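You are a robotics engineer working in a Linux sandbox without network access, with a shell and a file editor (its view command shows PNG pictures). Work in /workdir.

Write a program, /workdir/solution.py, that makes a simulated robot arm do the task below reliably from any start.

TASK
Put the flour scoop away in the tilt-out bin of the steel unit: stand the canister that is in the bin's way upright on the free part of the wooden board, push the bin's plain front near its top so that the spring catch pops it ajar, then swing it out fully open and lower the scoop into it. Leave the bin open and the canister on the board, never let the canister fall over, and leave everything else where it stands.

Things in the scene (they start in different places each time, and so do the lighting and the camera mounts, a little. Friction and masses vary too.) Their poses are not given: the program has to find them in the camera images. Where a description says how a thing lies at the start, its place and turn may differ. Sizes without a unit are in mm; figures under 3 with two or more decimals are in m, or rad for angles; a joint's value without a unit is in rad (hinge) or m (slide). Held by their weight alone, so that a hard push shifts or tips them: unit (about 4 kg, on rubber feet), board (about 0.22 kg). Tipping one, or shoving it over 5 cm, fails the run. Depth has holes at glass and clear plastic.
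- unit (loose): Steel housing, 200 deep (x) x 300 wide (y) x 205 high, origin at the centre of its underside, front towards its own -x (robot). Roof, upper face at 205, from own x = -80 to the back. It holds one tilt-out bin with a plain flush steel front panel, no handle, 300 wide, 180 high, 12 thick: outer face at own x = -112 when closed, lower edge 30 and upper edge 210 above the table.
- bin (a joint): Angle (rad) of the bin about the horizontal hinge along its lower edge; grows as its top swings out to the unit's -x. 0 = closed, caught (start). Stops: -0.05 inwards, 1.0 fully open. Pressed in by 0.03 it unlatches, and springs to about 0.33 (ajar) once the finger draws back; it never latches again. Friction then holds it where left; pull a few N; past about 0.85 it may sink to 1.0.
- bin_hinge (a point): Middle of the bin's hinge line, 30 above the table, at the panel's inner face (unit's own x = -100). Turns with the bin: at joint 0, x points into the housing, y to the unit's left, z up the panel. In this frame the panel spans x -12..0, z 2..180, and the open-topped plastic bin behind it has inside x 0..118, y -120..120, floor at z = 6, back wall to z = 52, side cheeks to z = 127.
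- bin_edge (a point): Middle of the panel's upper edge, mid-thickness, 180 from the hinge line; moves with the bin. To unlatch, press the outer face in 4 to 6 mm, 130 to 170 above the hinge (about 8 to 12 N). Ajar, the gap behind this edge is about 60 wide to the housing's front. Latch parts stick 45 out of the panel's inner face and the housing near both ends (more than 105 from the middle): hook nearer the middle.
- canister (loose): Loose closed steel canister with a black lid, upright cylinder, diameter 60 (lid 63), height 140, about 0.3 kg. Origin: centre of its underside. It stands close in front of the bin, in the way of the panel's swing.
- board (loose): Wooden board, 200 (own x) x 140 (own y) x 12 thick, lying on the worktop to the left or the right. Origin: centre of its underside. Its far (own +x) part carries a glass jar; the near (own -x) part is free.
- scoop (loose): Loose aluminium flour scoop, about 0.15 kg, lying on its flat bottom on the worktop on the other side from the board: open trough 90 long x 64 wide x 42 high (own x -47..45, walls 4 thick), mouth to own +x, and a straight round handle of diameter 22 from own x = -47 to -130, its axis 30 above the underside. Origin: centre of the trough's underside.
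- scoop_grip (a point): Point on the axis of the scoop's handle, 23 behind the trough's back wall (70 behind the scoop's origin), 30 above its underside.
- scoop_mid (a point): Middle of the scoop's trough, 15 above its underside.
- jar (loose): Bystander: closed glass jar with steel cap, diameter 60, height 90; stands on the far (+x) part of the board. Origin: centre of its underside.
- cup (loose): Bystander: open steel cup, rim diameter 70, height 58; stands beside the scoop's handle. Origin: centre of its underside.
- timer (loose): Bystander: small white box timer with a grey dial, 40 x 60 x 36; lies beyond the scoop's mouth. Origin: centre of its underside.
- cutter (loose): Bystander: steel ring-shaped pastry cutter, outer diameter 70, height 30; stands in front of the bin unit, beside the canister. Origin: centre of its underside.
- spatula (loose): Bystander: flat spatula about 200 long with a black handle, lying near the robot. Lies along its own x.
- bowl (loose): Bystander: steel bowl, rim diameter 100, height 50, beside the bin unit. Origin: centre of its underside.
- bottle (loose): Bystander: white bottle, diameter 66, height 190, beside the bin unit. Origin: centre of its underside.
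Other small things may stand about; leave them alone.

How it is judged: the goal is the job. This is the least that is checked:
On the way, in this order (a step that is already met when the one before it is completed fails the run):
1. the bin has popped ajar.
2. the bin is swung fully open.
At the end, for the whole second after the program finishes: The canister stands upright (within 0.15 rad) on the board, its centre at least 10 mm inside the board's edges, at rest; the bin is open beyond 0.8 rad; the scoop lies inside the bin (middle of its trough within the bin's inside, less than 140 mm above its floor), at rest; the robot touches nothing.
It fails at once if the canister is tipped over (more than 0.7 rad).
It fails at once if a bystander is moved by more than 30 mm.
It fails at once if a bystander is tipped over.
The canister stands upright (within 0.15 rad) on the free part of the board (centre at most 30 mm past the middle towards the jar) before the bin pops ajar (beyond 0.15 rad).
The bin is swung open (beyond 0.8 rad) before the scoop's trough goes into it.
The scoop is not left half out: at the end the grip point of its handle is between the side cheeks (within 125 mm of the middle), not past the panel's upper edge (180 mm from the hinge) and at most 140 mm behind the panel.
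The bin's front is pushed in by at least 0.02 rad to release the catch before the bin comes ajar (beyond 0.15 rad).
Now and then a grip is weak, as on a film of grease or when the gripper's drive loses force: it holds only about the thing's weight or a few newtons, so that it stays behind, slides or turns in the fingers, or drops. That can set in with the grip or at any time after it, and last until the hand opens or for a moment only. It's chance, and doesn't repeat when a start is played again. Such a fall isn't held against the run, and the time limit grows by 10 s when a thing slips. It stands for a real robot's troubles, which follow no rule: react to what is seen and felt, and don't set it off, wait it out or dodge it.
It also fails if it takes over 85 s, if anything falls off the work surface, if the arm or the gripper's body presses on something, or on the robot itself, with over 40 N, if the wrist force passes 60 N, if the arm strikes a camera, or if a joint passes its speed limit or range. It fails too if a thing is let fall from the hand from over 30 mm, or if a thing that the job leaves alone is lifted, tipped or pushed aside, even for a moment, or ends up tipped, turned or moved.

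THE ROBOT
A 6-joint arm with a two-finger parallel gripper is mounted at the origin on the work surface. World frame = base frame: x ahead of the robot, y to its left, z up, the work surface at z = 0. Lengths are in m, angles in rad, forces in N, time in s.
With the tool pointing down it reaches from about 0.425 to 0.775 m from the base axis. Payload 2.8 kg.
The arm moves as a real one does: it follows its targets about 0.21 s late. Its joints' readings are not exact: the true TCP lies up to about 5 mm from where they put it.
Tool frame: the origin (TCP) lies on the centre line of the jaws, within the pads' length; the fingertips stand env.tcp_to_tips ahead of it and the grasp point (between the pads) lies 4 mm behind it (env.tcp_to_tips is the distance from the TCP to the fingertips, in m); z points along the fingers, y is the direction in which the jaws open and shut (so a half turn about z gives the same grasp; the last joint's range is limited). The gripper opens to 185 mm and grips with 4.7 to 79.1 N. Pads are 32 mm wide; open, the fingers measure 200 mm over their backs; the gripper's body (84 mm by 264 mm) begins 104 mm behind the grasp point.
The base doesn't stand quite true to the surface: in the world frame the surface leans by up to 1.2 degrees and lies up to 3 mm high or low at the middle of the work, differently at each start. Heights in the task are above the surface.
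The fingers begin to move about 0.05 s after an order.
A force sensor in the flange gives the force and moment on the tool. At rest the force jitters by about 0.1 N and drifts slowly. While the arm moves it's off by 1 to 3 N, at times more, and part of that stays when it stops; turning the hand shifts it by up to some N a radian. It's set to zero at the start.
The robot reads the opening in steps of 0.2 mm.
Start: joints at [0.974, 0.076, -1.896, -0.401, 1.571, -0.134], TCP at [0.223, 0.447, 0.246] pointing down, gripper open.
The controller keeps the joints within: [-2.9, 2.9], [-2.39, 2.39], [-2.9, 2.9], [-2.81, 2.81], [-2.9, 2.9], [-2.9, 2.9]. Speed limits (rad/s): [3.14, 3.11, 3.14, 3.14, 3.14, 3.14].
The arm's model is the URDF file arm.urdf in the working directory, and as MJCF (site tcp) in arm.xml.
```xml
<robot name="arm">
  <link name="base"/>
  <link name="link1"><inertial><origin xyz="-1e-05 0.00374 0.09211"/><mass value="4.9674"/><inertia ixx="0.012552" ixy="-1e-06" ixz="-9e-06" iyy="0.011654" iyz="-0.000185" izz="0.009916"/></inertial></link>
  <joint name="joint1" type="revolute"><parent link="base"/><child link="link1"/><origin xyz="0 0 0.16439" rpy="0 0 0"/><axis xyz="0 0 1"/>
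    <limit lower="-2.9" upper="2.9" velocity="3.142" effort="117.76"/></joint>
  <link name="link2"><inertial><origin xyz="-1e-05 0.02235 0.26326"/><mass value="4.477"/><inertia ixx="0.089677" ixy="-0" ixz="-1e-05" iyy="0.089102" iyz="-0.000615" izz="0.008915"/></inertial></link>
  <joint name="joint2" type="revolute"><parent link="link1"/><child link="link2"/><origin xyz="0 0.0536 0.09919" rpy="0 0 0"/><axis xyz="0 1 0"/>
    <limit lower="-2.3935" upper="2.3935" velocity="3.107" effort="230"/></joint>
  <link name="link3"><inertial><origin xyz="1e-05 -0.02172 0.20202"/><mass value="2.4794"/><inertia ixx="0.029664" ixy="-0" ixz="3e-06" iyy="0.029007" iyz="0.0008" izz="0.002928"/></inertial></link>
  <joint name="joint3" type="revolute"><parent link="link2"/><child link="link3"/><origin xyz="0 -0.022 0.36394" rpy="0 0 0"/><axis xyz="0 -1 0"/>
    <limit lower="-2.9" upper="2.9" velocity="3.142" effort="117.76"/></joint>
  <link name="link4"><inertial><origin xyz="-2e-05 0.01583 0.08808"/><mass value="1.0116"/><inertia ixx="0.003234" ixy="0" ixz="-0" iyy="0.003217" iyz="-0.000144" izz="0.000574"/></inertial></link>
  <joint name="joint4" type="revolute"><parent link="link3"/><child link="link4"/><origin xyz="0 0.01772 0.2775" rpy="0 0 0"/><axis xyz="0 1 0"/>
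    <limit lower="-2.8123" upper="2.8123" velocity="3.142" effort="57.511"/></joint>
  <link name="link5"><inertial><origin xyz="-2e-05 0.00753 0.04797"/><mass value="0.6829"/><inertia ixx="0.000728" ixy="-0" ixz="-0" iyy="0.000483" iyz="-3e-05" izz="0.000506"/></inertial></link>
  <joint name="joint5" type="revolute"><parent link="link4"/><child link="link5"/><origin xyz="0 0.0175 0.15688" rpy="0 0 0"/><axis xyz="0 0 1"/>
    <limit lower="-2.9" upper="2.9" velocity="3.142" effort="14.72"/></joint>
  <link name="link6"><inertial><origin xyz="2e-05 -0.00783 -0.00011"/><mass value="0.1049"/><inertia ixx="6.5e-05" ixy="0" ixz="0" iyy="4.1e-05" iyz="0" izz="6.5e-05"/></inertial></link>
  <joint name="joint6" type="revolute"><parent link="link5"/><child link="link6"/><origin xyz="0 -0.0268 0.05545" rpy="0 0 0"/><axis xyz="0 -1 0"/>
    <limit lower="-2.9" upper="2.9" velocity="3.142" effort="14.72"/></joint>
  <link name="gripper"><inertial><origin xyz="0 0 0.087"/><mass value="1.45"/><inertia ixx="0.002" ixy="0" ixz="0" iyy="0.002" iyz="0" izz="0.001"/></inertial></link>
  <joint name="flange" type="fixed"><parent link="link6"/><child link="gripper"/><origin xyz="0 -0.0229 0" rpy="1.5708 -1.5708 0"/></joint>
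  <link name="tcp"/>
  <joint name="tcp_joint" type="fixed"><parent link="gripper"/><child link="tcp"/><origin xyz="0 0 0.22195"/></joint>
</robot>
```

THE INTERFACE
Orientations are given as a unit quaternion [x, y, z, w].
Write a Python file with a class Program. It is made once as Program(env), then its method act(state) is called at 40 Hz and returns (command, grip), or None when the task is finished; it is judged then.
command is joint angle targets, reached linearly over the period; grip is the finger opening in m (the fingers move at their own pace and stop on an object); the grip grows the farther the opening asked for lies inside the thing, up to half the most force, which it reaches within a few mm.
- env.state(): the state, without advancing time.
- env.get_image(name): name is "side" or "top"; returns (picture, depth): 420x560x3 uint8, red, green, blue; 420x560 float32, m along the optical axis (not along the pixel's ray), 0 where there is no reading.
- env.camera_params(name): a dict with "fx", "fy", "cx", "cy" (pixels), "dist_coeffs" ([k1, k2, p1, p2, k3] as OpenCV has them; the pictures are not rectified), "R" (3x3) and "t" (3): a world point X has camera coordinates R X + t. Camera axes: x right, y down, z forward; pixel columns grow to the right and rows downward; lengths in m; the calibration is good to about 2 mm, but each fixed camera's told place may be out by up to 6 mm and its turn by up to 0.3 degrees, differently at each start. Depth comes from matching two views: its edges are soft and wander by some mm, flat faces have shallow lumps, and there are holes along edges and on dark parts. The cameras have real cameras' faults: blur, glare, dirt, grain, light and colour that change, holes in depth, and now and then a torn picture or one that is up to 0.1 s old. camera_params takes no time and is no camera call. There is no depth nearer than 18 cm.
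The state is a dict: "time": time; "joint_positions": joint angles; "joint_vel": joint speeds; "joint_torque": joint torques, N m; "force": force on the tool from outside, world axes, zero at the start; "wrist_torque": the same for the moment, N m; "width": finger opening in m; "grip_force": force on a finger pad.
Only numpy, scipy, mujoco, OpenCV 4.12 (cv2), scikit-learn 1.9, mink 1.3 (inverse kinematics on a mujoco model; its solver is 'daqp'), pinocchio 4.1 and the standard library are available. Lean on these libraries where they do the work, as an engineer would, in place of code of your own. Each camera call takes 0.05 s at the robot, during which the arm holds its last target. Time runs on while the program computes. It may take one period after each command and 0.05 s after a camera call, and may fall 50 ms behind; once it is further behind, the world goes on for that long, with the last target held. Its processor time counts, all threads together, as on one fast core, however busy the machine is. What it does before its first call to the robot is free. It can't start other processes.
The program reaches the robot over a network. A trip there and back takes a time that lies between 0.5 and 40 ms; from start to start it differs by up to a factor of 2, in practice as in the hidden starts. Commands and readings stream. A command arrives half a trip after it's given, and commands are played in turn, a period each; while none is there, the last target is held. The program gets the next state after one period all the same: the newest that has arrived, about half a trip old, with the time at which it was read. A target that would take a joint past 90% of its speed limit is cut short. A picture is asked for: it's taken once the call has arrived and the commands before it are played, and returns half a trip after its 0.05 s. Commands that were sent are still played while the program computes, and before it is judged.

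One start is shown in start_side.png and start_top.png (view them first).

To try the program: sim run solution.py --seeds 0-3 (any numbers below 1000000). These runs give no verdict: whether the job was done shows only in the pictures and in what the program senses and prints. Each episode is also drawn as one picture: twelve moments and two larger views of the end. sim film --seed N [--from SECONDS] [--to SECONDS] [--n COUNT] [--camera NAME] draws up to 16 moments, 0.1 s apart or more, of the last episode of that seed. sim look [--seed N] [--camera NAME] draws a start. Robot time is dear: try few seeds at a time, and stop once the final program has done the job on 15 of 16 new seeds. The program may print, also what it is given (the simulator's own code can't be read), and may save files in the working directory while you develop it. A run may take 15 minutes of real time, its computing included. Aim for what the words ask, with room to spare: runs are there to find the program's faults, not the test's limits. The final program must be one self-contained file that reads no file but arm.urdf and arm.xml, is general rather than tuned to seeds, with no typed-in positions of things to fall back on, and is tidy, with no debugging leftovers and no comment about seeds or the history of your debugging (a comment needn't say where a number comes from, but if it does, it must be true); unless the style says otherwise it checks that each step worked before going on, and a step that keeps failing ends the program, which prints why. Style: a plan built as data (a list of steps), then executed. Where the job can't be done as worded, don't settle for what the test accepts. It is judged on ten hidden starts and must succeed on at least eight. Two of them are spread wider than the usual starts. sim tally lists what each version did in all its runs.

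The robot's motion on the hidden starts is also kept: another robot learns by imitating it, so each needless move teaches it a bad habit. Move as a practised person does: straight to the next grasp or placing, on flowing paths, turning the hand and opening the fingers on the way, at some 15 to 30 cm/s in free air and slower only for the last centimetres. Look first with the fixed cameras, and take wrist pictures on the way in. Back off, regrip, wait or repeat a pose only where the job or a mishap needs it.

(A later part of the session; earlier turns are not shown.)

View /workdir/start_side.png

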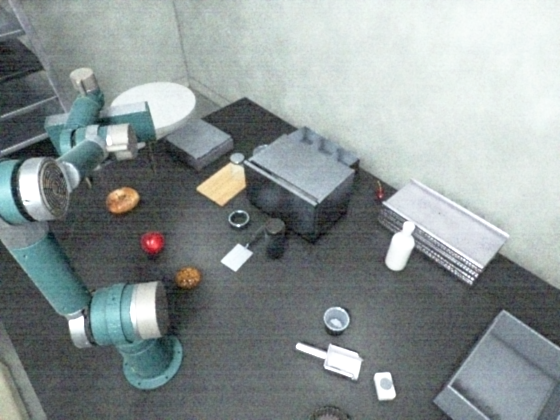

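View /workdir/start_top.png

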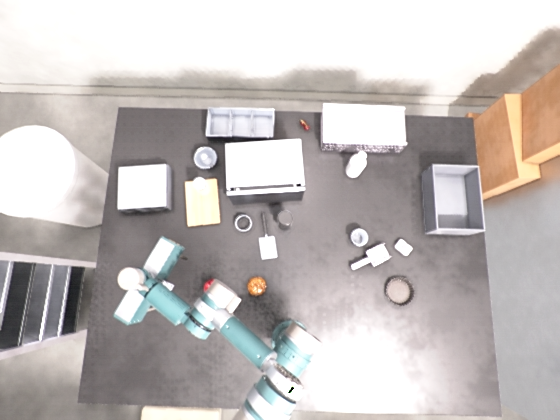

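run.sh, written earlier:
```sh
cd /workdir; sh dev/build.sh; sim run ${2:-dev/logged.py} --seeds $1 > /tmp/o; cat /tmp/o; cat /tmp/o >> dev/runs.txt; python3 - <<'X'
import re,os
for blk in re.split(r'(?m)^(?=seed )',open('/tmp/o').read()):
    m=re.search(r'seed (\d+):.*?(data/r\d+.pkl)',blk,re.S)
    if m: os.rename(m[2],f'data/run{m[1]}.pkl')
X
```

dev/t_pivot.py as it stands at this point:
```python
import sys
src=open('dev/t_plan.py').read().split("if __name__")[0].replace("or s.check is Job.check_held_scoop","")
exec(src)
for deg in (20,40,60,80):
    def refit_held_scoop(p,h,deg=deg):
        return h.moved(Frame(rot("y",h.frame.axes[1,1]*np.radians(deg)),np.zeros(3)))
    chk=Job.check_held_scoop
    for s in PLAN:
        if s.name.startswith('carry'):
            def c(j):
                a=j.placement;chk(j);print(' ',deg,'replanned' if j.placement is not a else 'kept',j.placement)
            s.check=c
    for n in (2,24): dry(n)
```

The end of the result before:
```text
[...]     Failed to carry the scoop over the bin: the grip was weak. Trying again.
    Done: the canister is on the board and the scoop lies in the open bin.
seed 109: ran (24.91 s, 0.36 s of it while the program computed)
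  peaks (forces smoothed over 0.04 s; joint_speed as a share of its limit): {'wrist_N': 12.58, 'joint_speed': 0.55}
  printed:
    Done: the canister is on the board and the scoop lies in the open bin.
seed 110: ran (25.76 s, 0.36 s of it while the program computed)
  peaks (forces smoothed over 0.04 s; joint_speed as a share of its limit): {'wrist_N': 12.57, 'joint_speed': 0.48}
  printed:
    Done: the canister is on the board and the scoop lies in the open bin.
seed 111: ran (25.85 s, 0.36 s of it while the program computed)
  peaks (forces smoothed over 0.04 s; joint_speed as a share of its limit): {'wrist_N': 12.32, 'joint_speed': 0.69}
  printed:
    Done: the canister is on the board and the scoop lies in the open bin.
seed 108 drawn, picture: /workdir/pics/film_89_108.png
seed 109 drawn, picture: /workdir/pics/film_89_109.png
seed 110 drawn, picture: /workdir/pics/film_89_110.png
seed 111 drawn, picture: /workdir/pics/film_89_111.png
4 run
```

```bash
cd /workdir && cat > dev/ends.py <<'X'
import sys,glob,cv2,numpy as np
rows=[]
for s in sys.argv[1:]:
    f=max(glob.glob(f'pics/film_*_{s}.png'),key=lambda p:int(p.split('_')[1]));im=cv2.imread(f)
    first=cv2.resize(im[:225,:300],(600,450),interpolation=cv2.INTER_CUBIC)
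    r=np.hstack([first,im[675:1125,600:],im[675:1125,:600]]);cv2.putText(r,s,(10,440),0,1,(0,255,255),2);rows.append(r)
cv2.imwrite('pics/ends.png',np.vstack(rows))
X
python3 dev/ends.py 108 109 110 111
```

View /workdir/pics/ends.png

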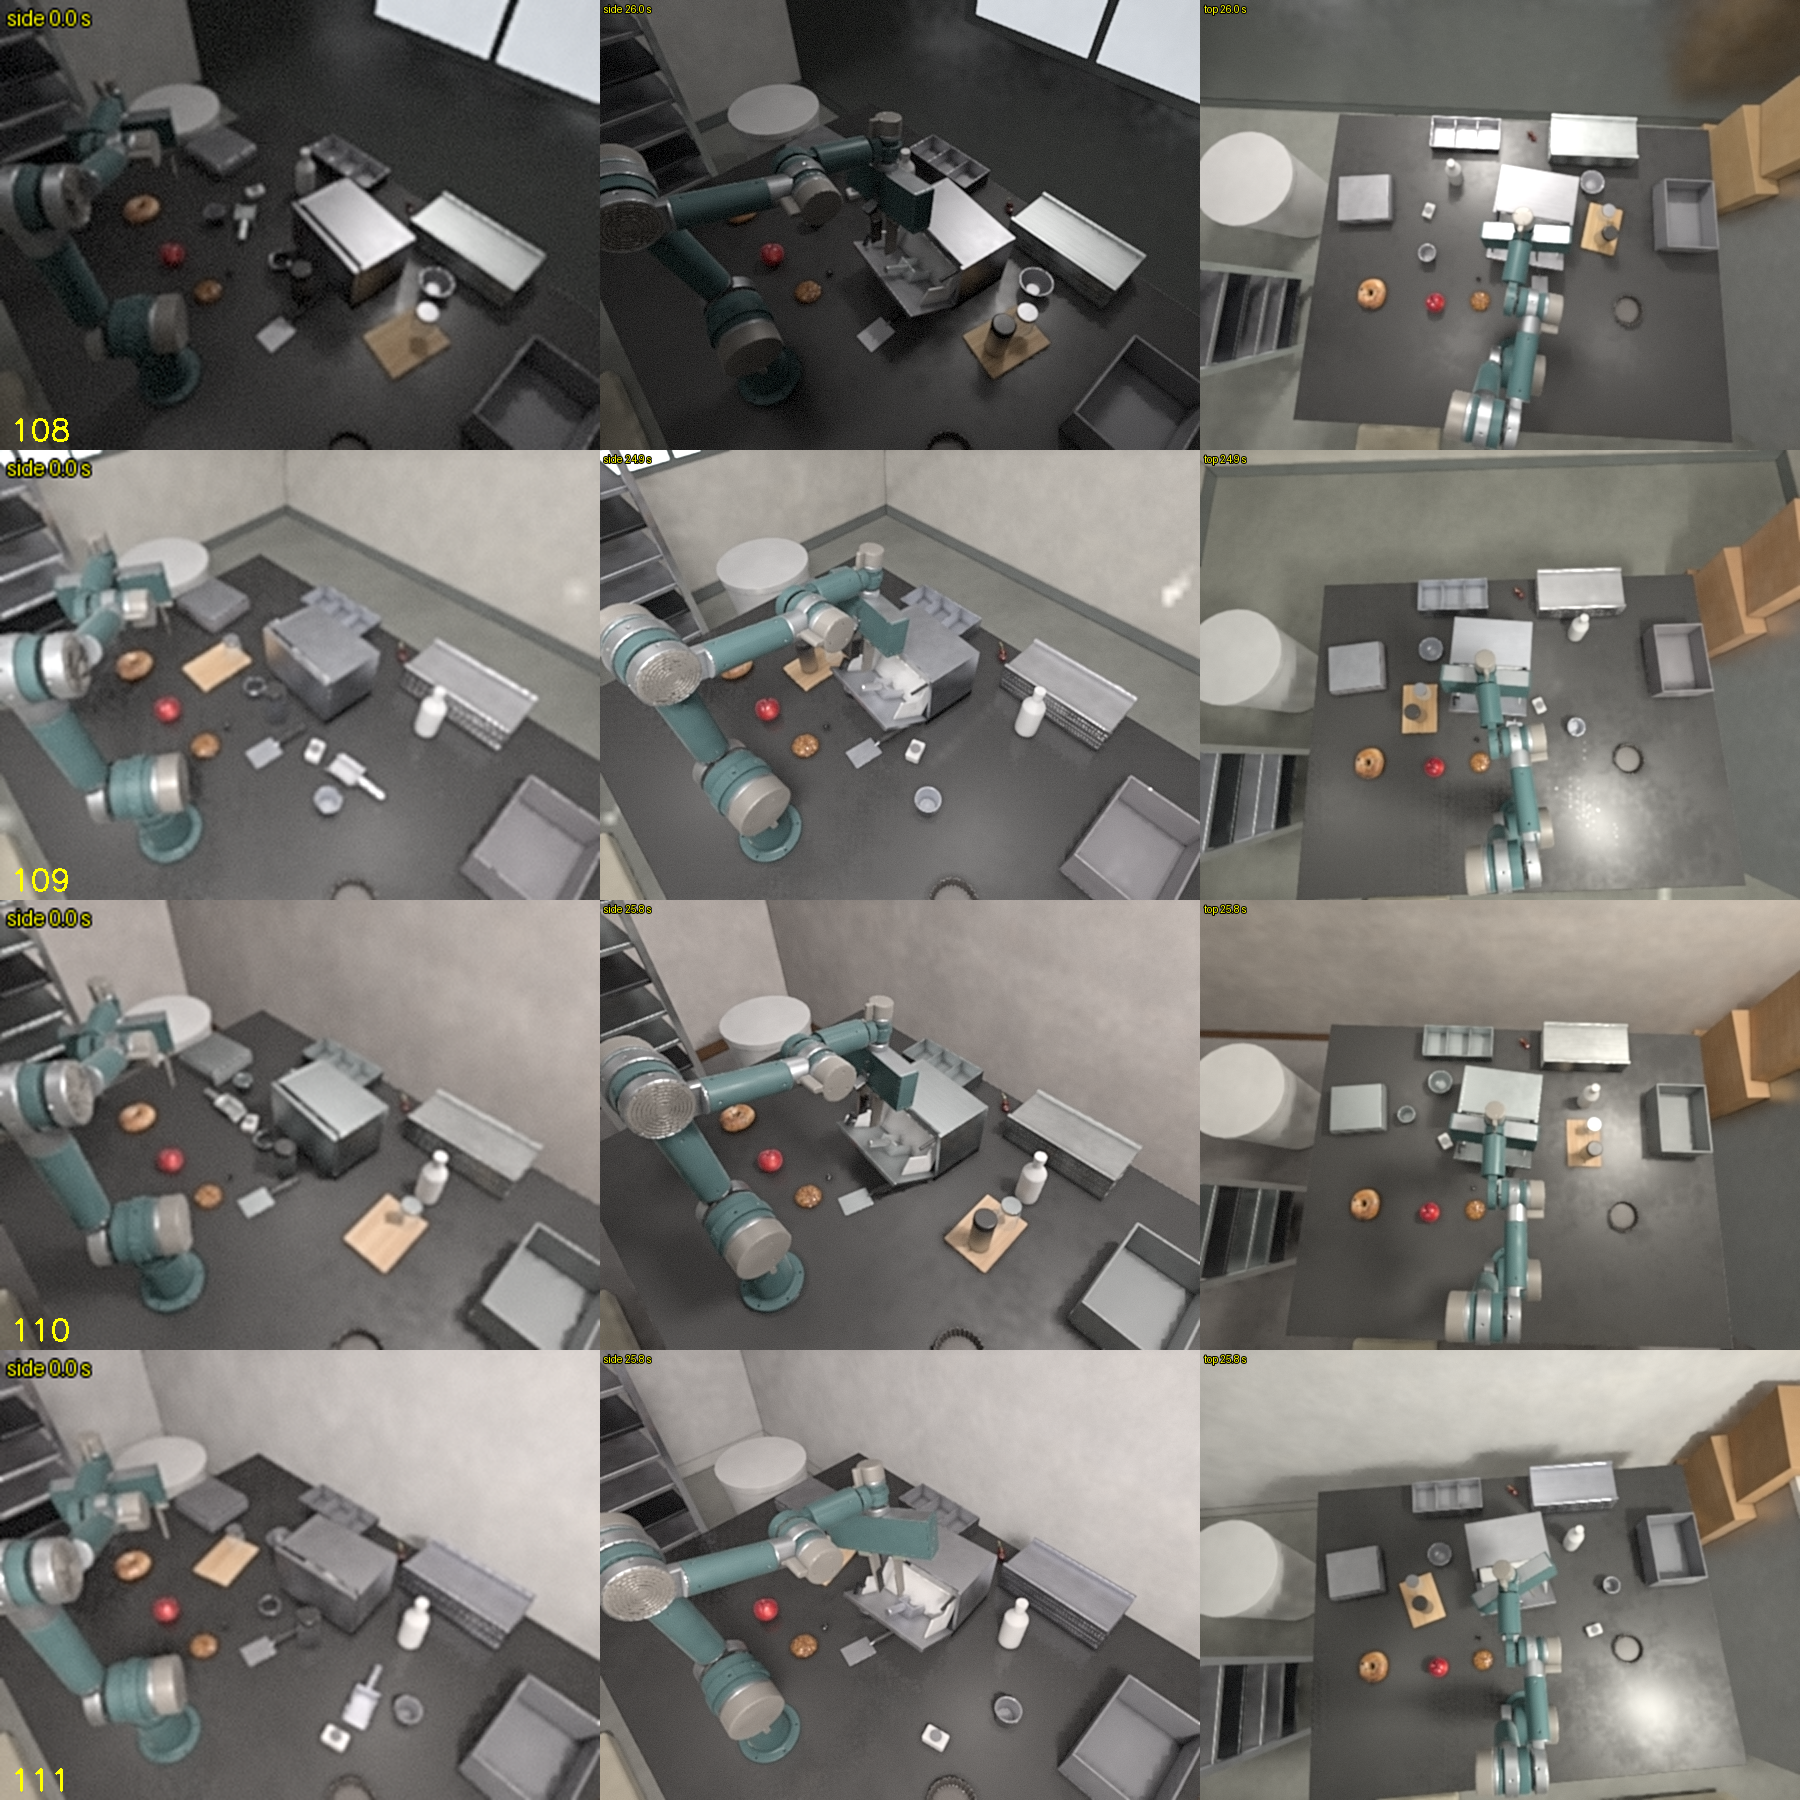

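```bash
cd /workdir && sh dev/run.sh 112-115 solution.py; python3 dev/ends.py 112 113 114 115
```

View /workdir/pics/ends.png

```text
seed 112: ran (26.25 s, 0.34 s of it while the program computed)
  peaks (forces smoothed over 0.04 s; joint_speed as a share of its limit): {'wrist_N': 16.24, 'joint_speed': 0.48}
  printed:
    Done: the canister is on the board and the scoop lies in the open bin.
seed 113: ran (25.74 s, 0.35 s of it while the program computed)
  peaks (forces smoothed over 0.04 s; joint_speed as a share of its limit): {'wrist_N': 12.13, 'joint_speed': 0.36}
  printed:
    Done: the canister is on the board and the scoop lies in the open bin.
seed 114: ran (25.51 s, 0.33 s of it while the program computed)
  peaks (forces smoothed over 0.04 s; joint_speed as a share of its limit): {'wrist_N': 12.01, 'joint_speed': 0.33}
  printed:
    Done: the canister is on the board and the scoop lies in the open bin.
seed 115: ran (25.26 s, 0.28 s of it while the program computed)
  peaks (forces smoothed over 0.04 s; joint_speed as a share of its limit): {'wrist_N': 13.39, 'joint_speed': 0.33}
  printed:
    Done: the canister is on the board and the scoop lies in the open bin.
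seed 112 drawn, picture: /workdir/pics/film_93_112.png
seed 113 drawn, picture: /workdir/pics/film_93_113.png
seed 114 drawn, picture: /workdir/pics/film_93_114.png
seed 115 drawn, picture: /workdir/pics/film_93_115.png
4 run
```

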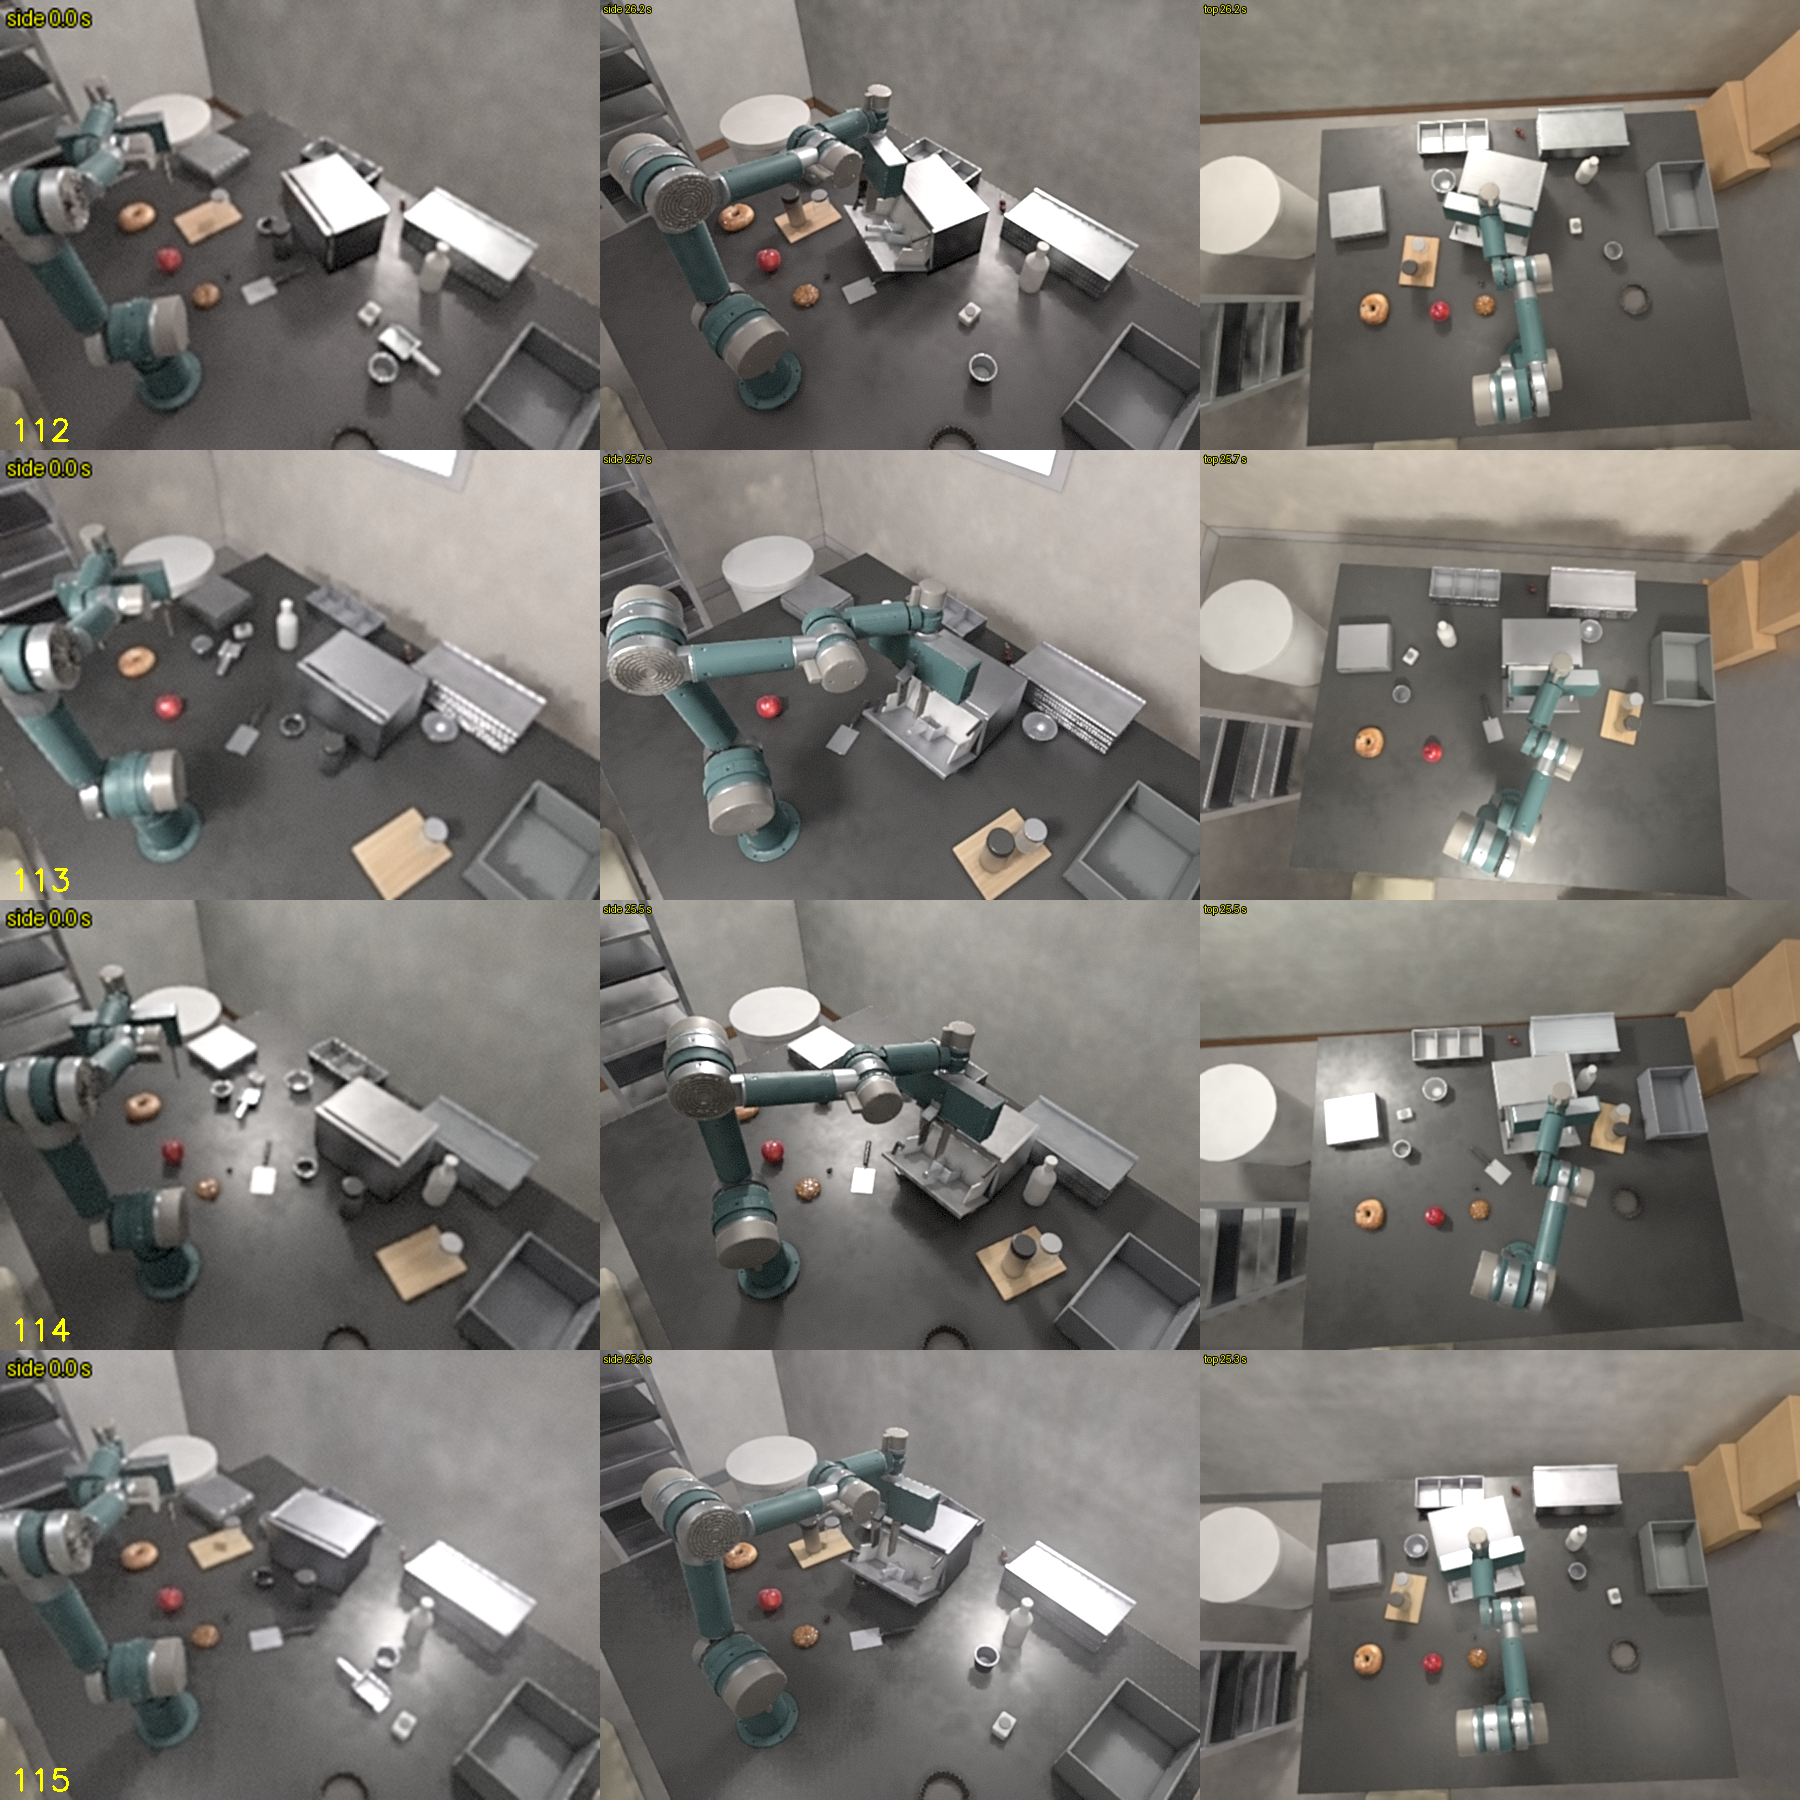

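```bash
cd /workdir && sh dev/run.sh 116-119 solution.py; python3 dev/ends.py 116 117 118 119
```

View /workdir/pics/ends.png

```text
seed 116: ran (15.93 s, 0.4 s of it while the program computed)
  peaks (forces smoothed over 0.04 s; joint_speed as a share of its limit): {'wrist_N': 12.29, 'joint_speed': 0.28}
  printed:
    Failed to shift the scoop into the open: there is no room to take hold of the scoop. Trying again.
    Failed to shift the scoop into the open: there is no room to take hold of the scoop. Trying again.
    Failed to shift the scoop into the open: there is no room to take hold of the scoop. Trying again.
    Stopped: could not shift the scoop into the open: there is no room to take hold of the scoop.
seed 117: ran (24.32 s, 0.36 s of it while the program computed)
  peaks (forces smoothed over 0.04 s; joint_speed as a share of its limit): {'wrist_N': 11.55, 'joint_speed': 0.43}
  printed:
    Done: the canister is on the board and the scoop lies in the open bin.
seed 118: ran (24.65 s, 0.36 s of it while the program computed)
  peaks (forces smoothed over 0.04 s; joint_speed as a share of its limit): {'wrist_N': 13.35, 'joint_speed': 0.37}
  printed:
    Done: the canister is on the board and the scoop lies in the open bin.
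seed 119: ran (25.72 s, 0.36 s of it while the program computed)
  peaks (forces smoothed over 0.04 s; joint_speed as a share of its limit): {'wrist_N': 12.17, 'joint_speed': 0.39}
  printed:
    Done: the canister is on the board and the scoop lies in the open bin.
seed 116 drawn, picture: /workdir/pics/film_97_116.png
seed 117 drawn, picture: /workdir/pics/film_97_117.png
seed 118 drawn, picture: /workdir/pics/film_97_118.png
seed 119 drawn, picture: /workdir/pics/film_97_119.png
4 run
```

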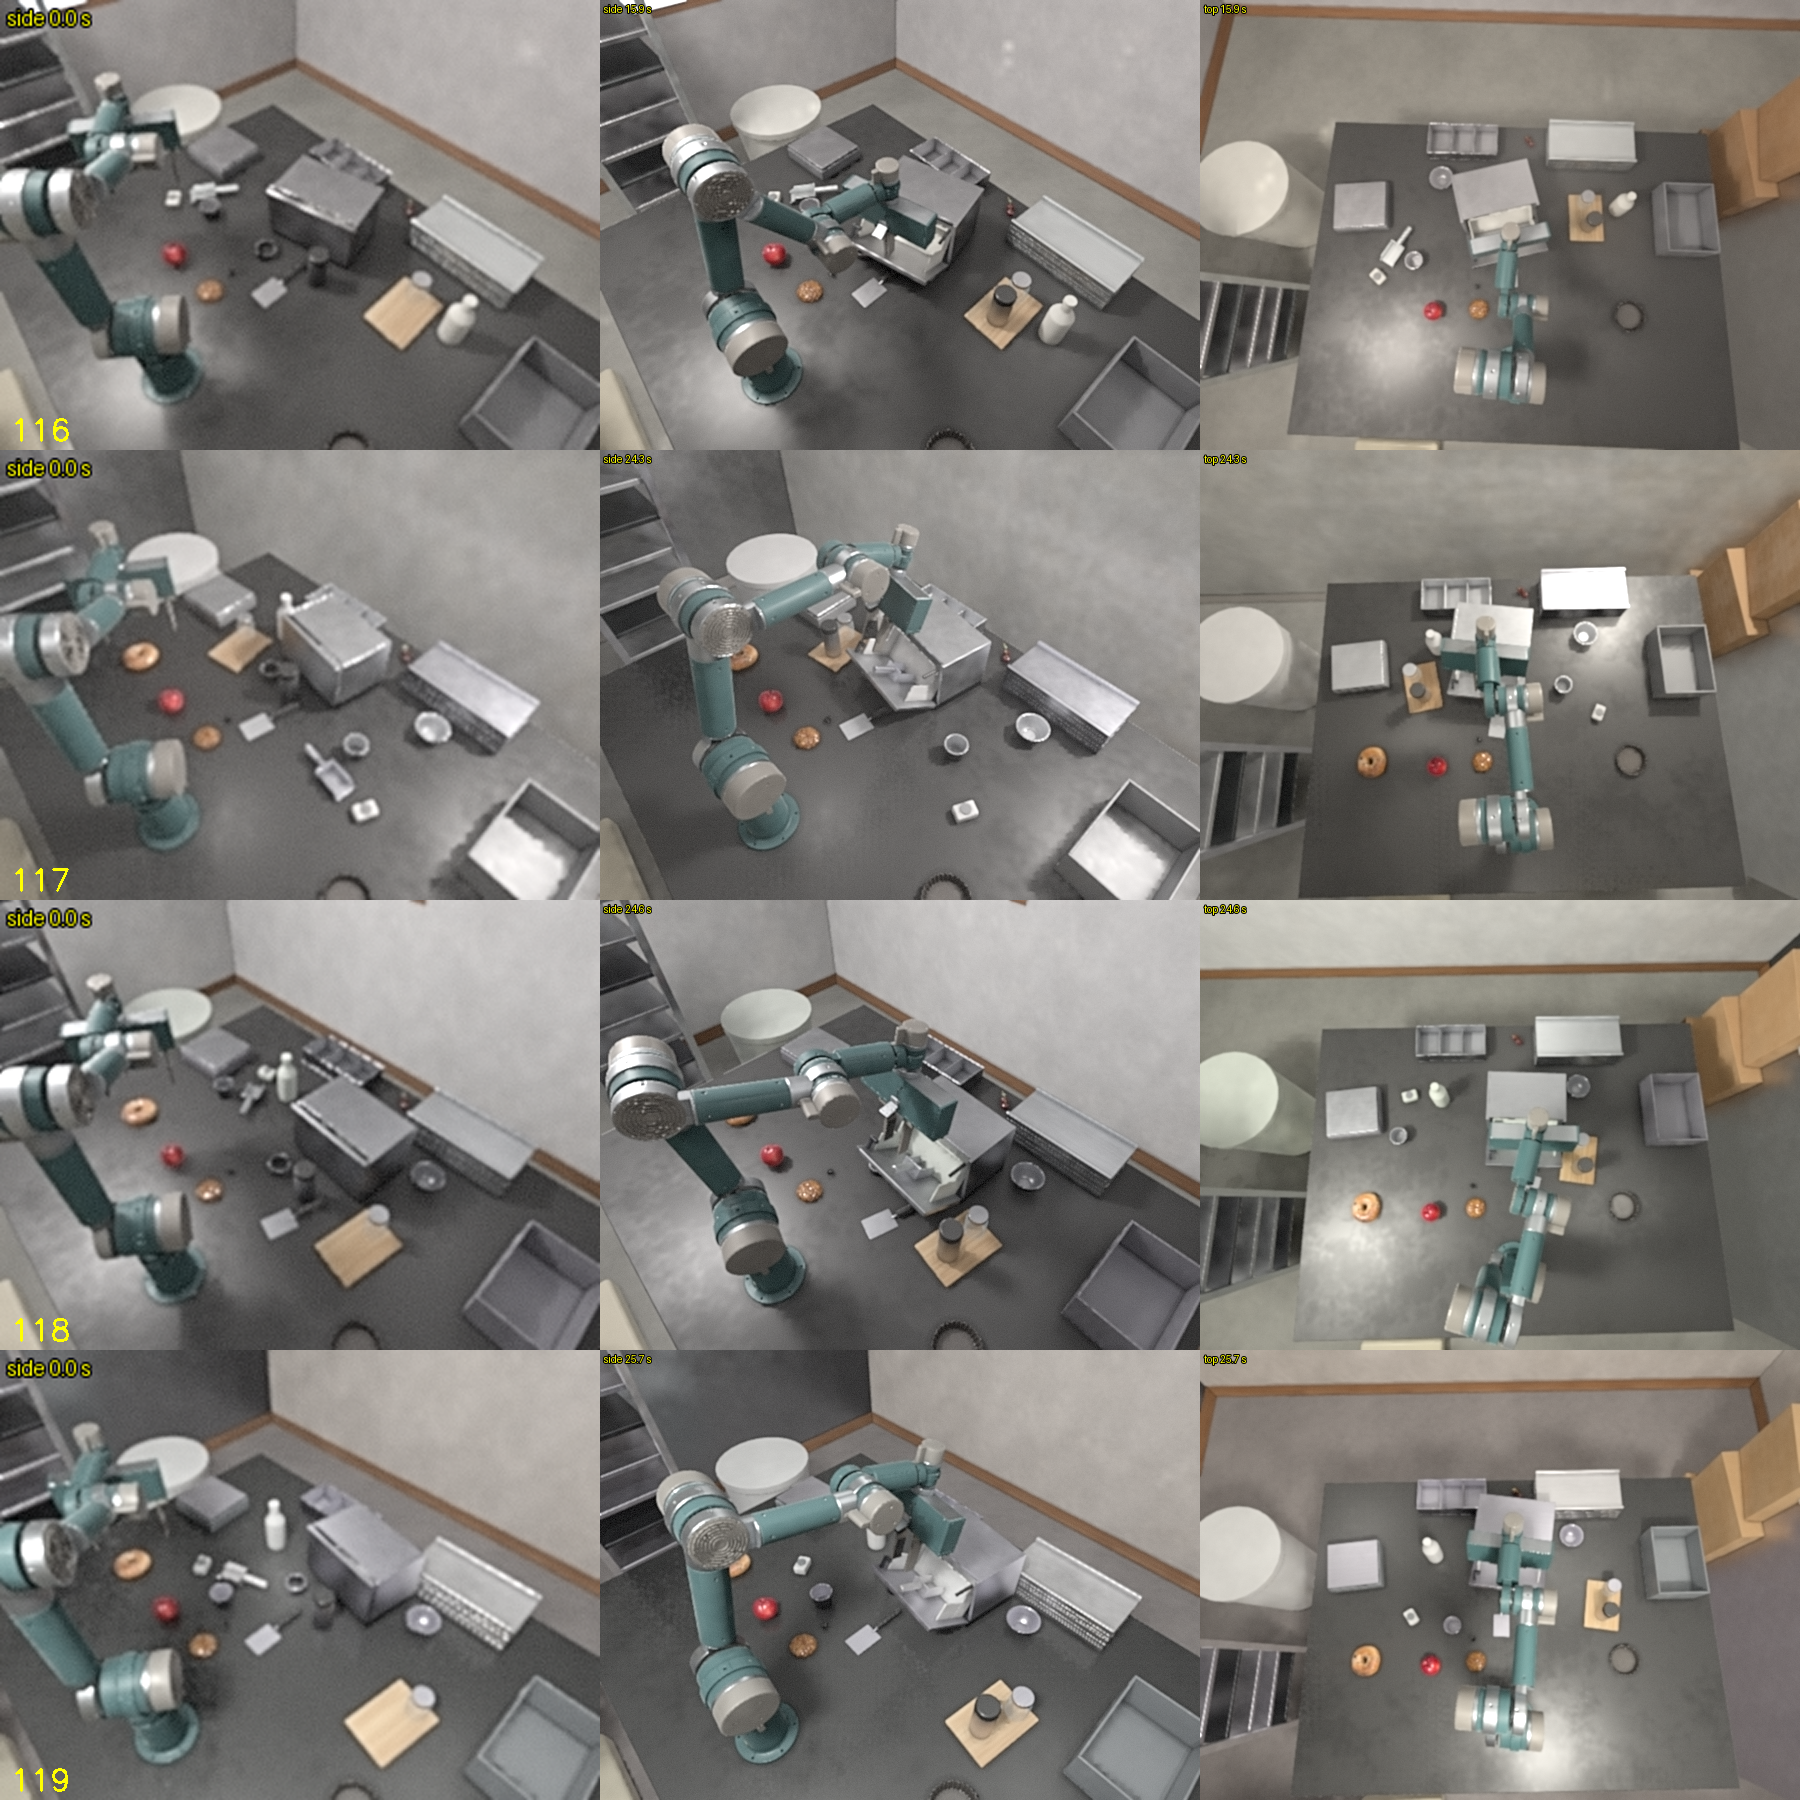

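```bash
cd /workdir && cat dev/grab.py dev/hm.py | head -50; ls data | head -80
```

```text
import numpy as np, pickle, time
class Program:
    def __init__(s, env):
        d={'st':env.state(),'tips':env.tcp_to_tips}
        for c in ('top','side'):
            d[c+'_p']=env.camera_params(c); d[c]=[]
        for i in range(3):
            for c in ('top','side'):
                d[c].append(env.get_image(c))
        n='data/g%d.pkl'%time.time_ns()
        pickle.dump(d,open(n,'wb')); print(n)
    def act(s,st): return None
import pickle,numpy as np,cv2,sys,warnings
warnings.simplefilter('ignore')
def cloud(p,dep):
    K=np.array([[p['fx'],0,p['cx']],[0,p['fy'],p['cy']],[0,0,1]])
    u,v=np.meshgrid(np.arange(560.),np.arange(420.))
    n=cv2.undistortPoints(np.stack([u,v],-1).reshape(-1,1,2),K,p['dist_coeffs']).reshape(420,560,2)
    c=np.dstack([n,np.ones((420,560))])*dep[...,None]
    return (c-p['t'])@p['R']
def load(s,cam,n=5):
    d=pickle.load(open(f'data/s{s}.pkl','rb'))
    D=np.array([x[1] for x in d[cam][:n]]);D[D==0]=np.nan
    return cloud(d[cam+'_p'],np.nanmedian(D,0)),D,np.mean([x[0] for x in d[cam]],0)
def plane(P):
    Q=P.reshape(-1,3);Q=Q[np.isfinite(Q[:,0])];Q=Q[(Q[:,0]>.1)&(Q[:,0]<.85)&(abs(Q[:,1])<.55)&(abs(Q[:,2])<.04)]
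    A=np.c_[Q[:,:2],np.ones(len(Q))];m=np.ones(len(Q),bool)
    for t in(.015,.008,.005,.004):
        c=np.linalg.lstsq(A[m],Q[m,2],rcond=None)[0];r=Q[:,2]-A@c;m=abs(r)<t
    return c,r[m].std()
if __name__=='__main__':
  rows=[]
  for s in map(int,sys.argv[1:]):
    row=[]
    for cam in('top','side'):
        P,D,im=load(s,cam);c,sd=plane(P)
        print(s,cam,c.round(4),sd.round(4),np.nanmedian(np.nanstd(D,0)))
        h=P[...,2]-P[...,:2]@c[:2]-c[2]
        g=cv2.applyColorMap((np.sqrt(np.clip(np.nan_to_num(h+.005)/.25,0,1))*255).astype(np.uint8),cv2.COLORMAP_TURBO);g[np.isnan(h)]=0
        g=g[100:320,130:450] if cam=='top' else g[130:350+60,130:450+87]
        row.append(cv2.resize(g,(960,660),interpolation=0))
    rows.append(np.hstack(row))
  cv2.imwrite('pics/hm.png',np.vstack(rows))
run0.pkl
run1.pkl
run11.pkl
run14.pkl
run2.pkl
run22.pkl
run24.pkl
run3.pkl
run39.pkl
run42.pkl
run5.pkl
run7.pkl
run9.pkl
s0.pkl
s1.pkl
s10.pkl
s11.pkl
s12.pkl
s13.pkl
s14.pkl
s15.pkl
s16.pkl
s17.pkl
s18.pkl
s19.pkl
s2.pkl
s20.pkl
s21.pkl
s22.pkl
s23.pkl
s24.pkl
s25.pkl
s26.pkl
s27.pkl
s28.pkl
s29.pkl
s3.pkl
s30.pkl
s31.pkl
s32.pkl
s33.pkl
s34.pkl
s35.pkl
s36.pkl
s37.pkl
s38.pkl
s39.pkl
s4.pkl
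s40.pkl
s41.pkl
s42.pkl
s43.pkl
s44.pkl
s45.pkl
s46.pkl
s47.pkl
s5.pkl
s6.pkl
s7.pkl
s8.pkl
s9.pkl
```

```bash
cd /workdir && cat > dev/grab.sh <<'X'
cd /workdir; sim run dev/grab.py --seeds $1 > /tmp/g; python3 - <<'Y'
import re,os
for blk in re.split(r'(?m)^(?=seed )',open('/tmp/g').read()):
    m=re.search(r'seed (\d+):.*?(data/g\d+.pkl)',blk,re.S)
    if m: os.rename(m[2],f'data/s{m[1]}.pkl')
Y
X
sh dev/grab.sh 116; cat > dev/t116.py <<'X'
import sys
exec(open('dev/t_plan.py').read().split("if __name__")[0])
np.set_printoptions(precision=3)
n=int(sys.argv[1]);e=Env(n);p=Program(e);j=p.job;h=j.hand;h.sense(e.st);list(j.survey())
s=j.scoop;print(s.frame.origin,np.arctan2(s.frame.axes[1,0],s.frame.axes[0,0]),'grip',s.frame.outer([-.08,0,.03]))
j.angle=1.;j.canister=Frame.at(j.board).outer([-.04,0,.012]);o=j.obstacles()
for g in (handle_grasps(s,o,.008),shifting_grasps(s,o,.008)):
    print(len(g))
    for x in g[:12]: print(x.pose,round(x.cost,2),x.width,[h.kinematics.reachable(q,o) is not None for q in (x.pose,flipped(x.pose))],len(list(j.variants(x,o))))
    print('reachable',[i for i,x in enumerate(g) if list(j.variants(x,o))][:20])
im=cv2.applyColorMap((np.sqrt(np.clip(o.layers[...,0],0,.25)/.25)*255).astype(np.uint8),cv2.COLORMAP_TURBO)
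im[cells(s.outline())]=255
cv2.imwrite('pics/hm.png',cv2.resize(im[::-1,::-1],None,fx=4,fy=4,interpolation=0))
X
OMP_NUM_THREADS=1 python3 dev/t116.py 116;OMP_NUM_THREADS=1 python3 dev/t_plan.py 116
```

View /workdir/pics/hm.png

```text
[ 0.546 -0.261  0.   ] -2.842859135848869 grip [ 0.622 -0.238  0.03 ]
0
reachable []
0
reachable []
116 0.09 T13.0 err0.0 v0.97 q3 -2.43 -1.58 q6 0.86 cpu [0.24 0.09 0.02] None 28/28/20:2w0.24 28/28/-4:3w0.14 4/28/8:4w0.21
     Failed to shift the scoop into the open: there is no room to take hold of the scoop. Trying again.
     Failed to shift the scoop into the open: there is no room to take hold of the scoop. Trying again.
     Failed to shift the scoop into the open: there is no room to take hold of the scoop. Trying again.
     Stopped: could not shift the scoop into the open: there is no room to take hold of the scoop.
```

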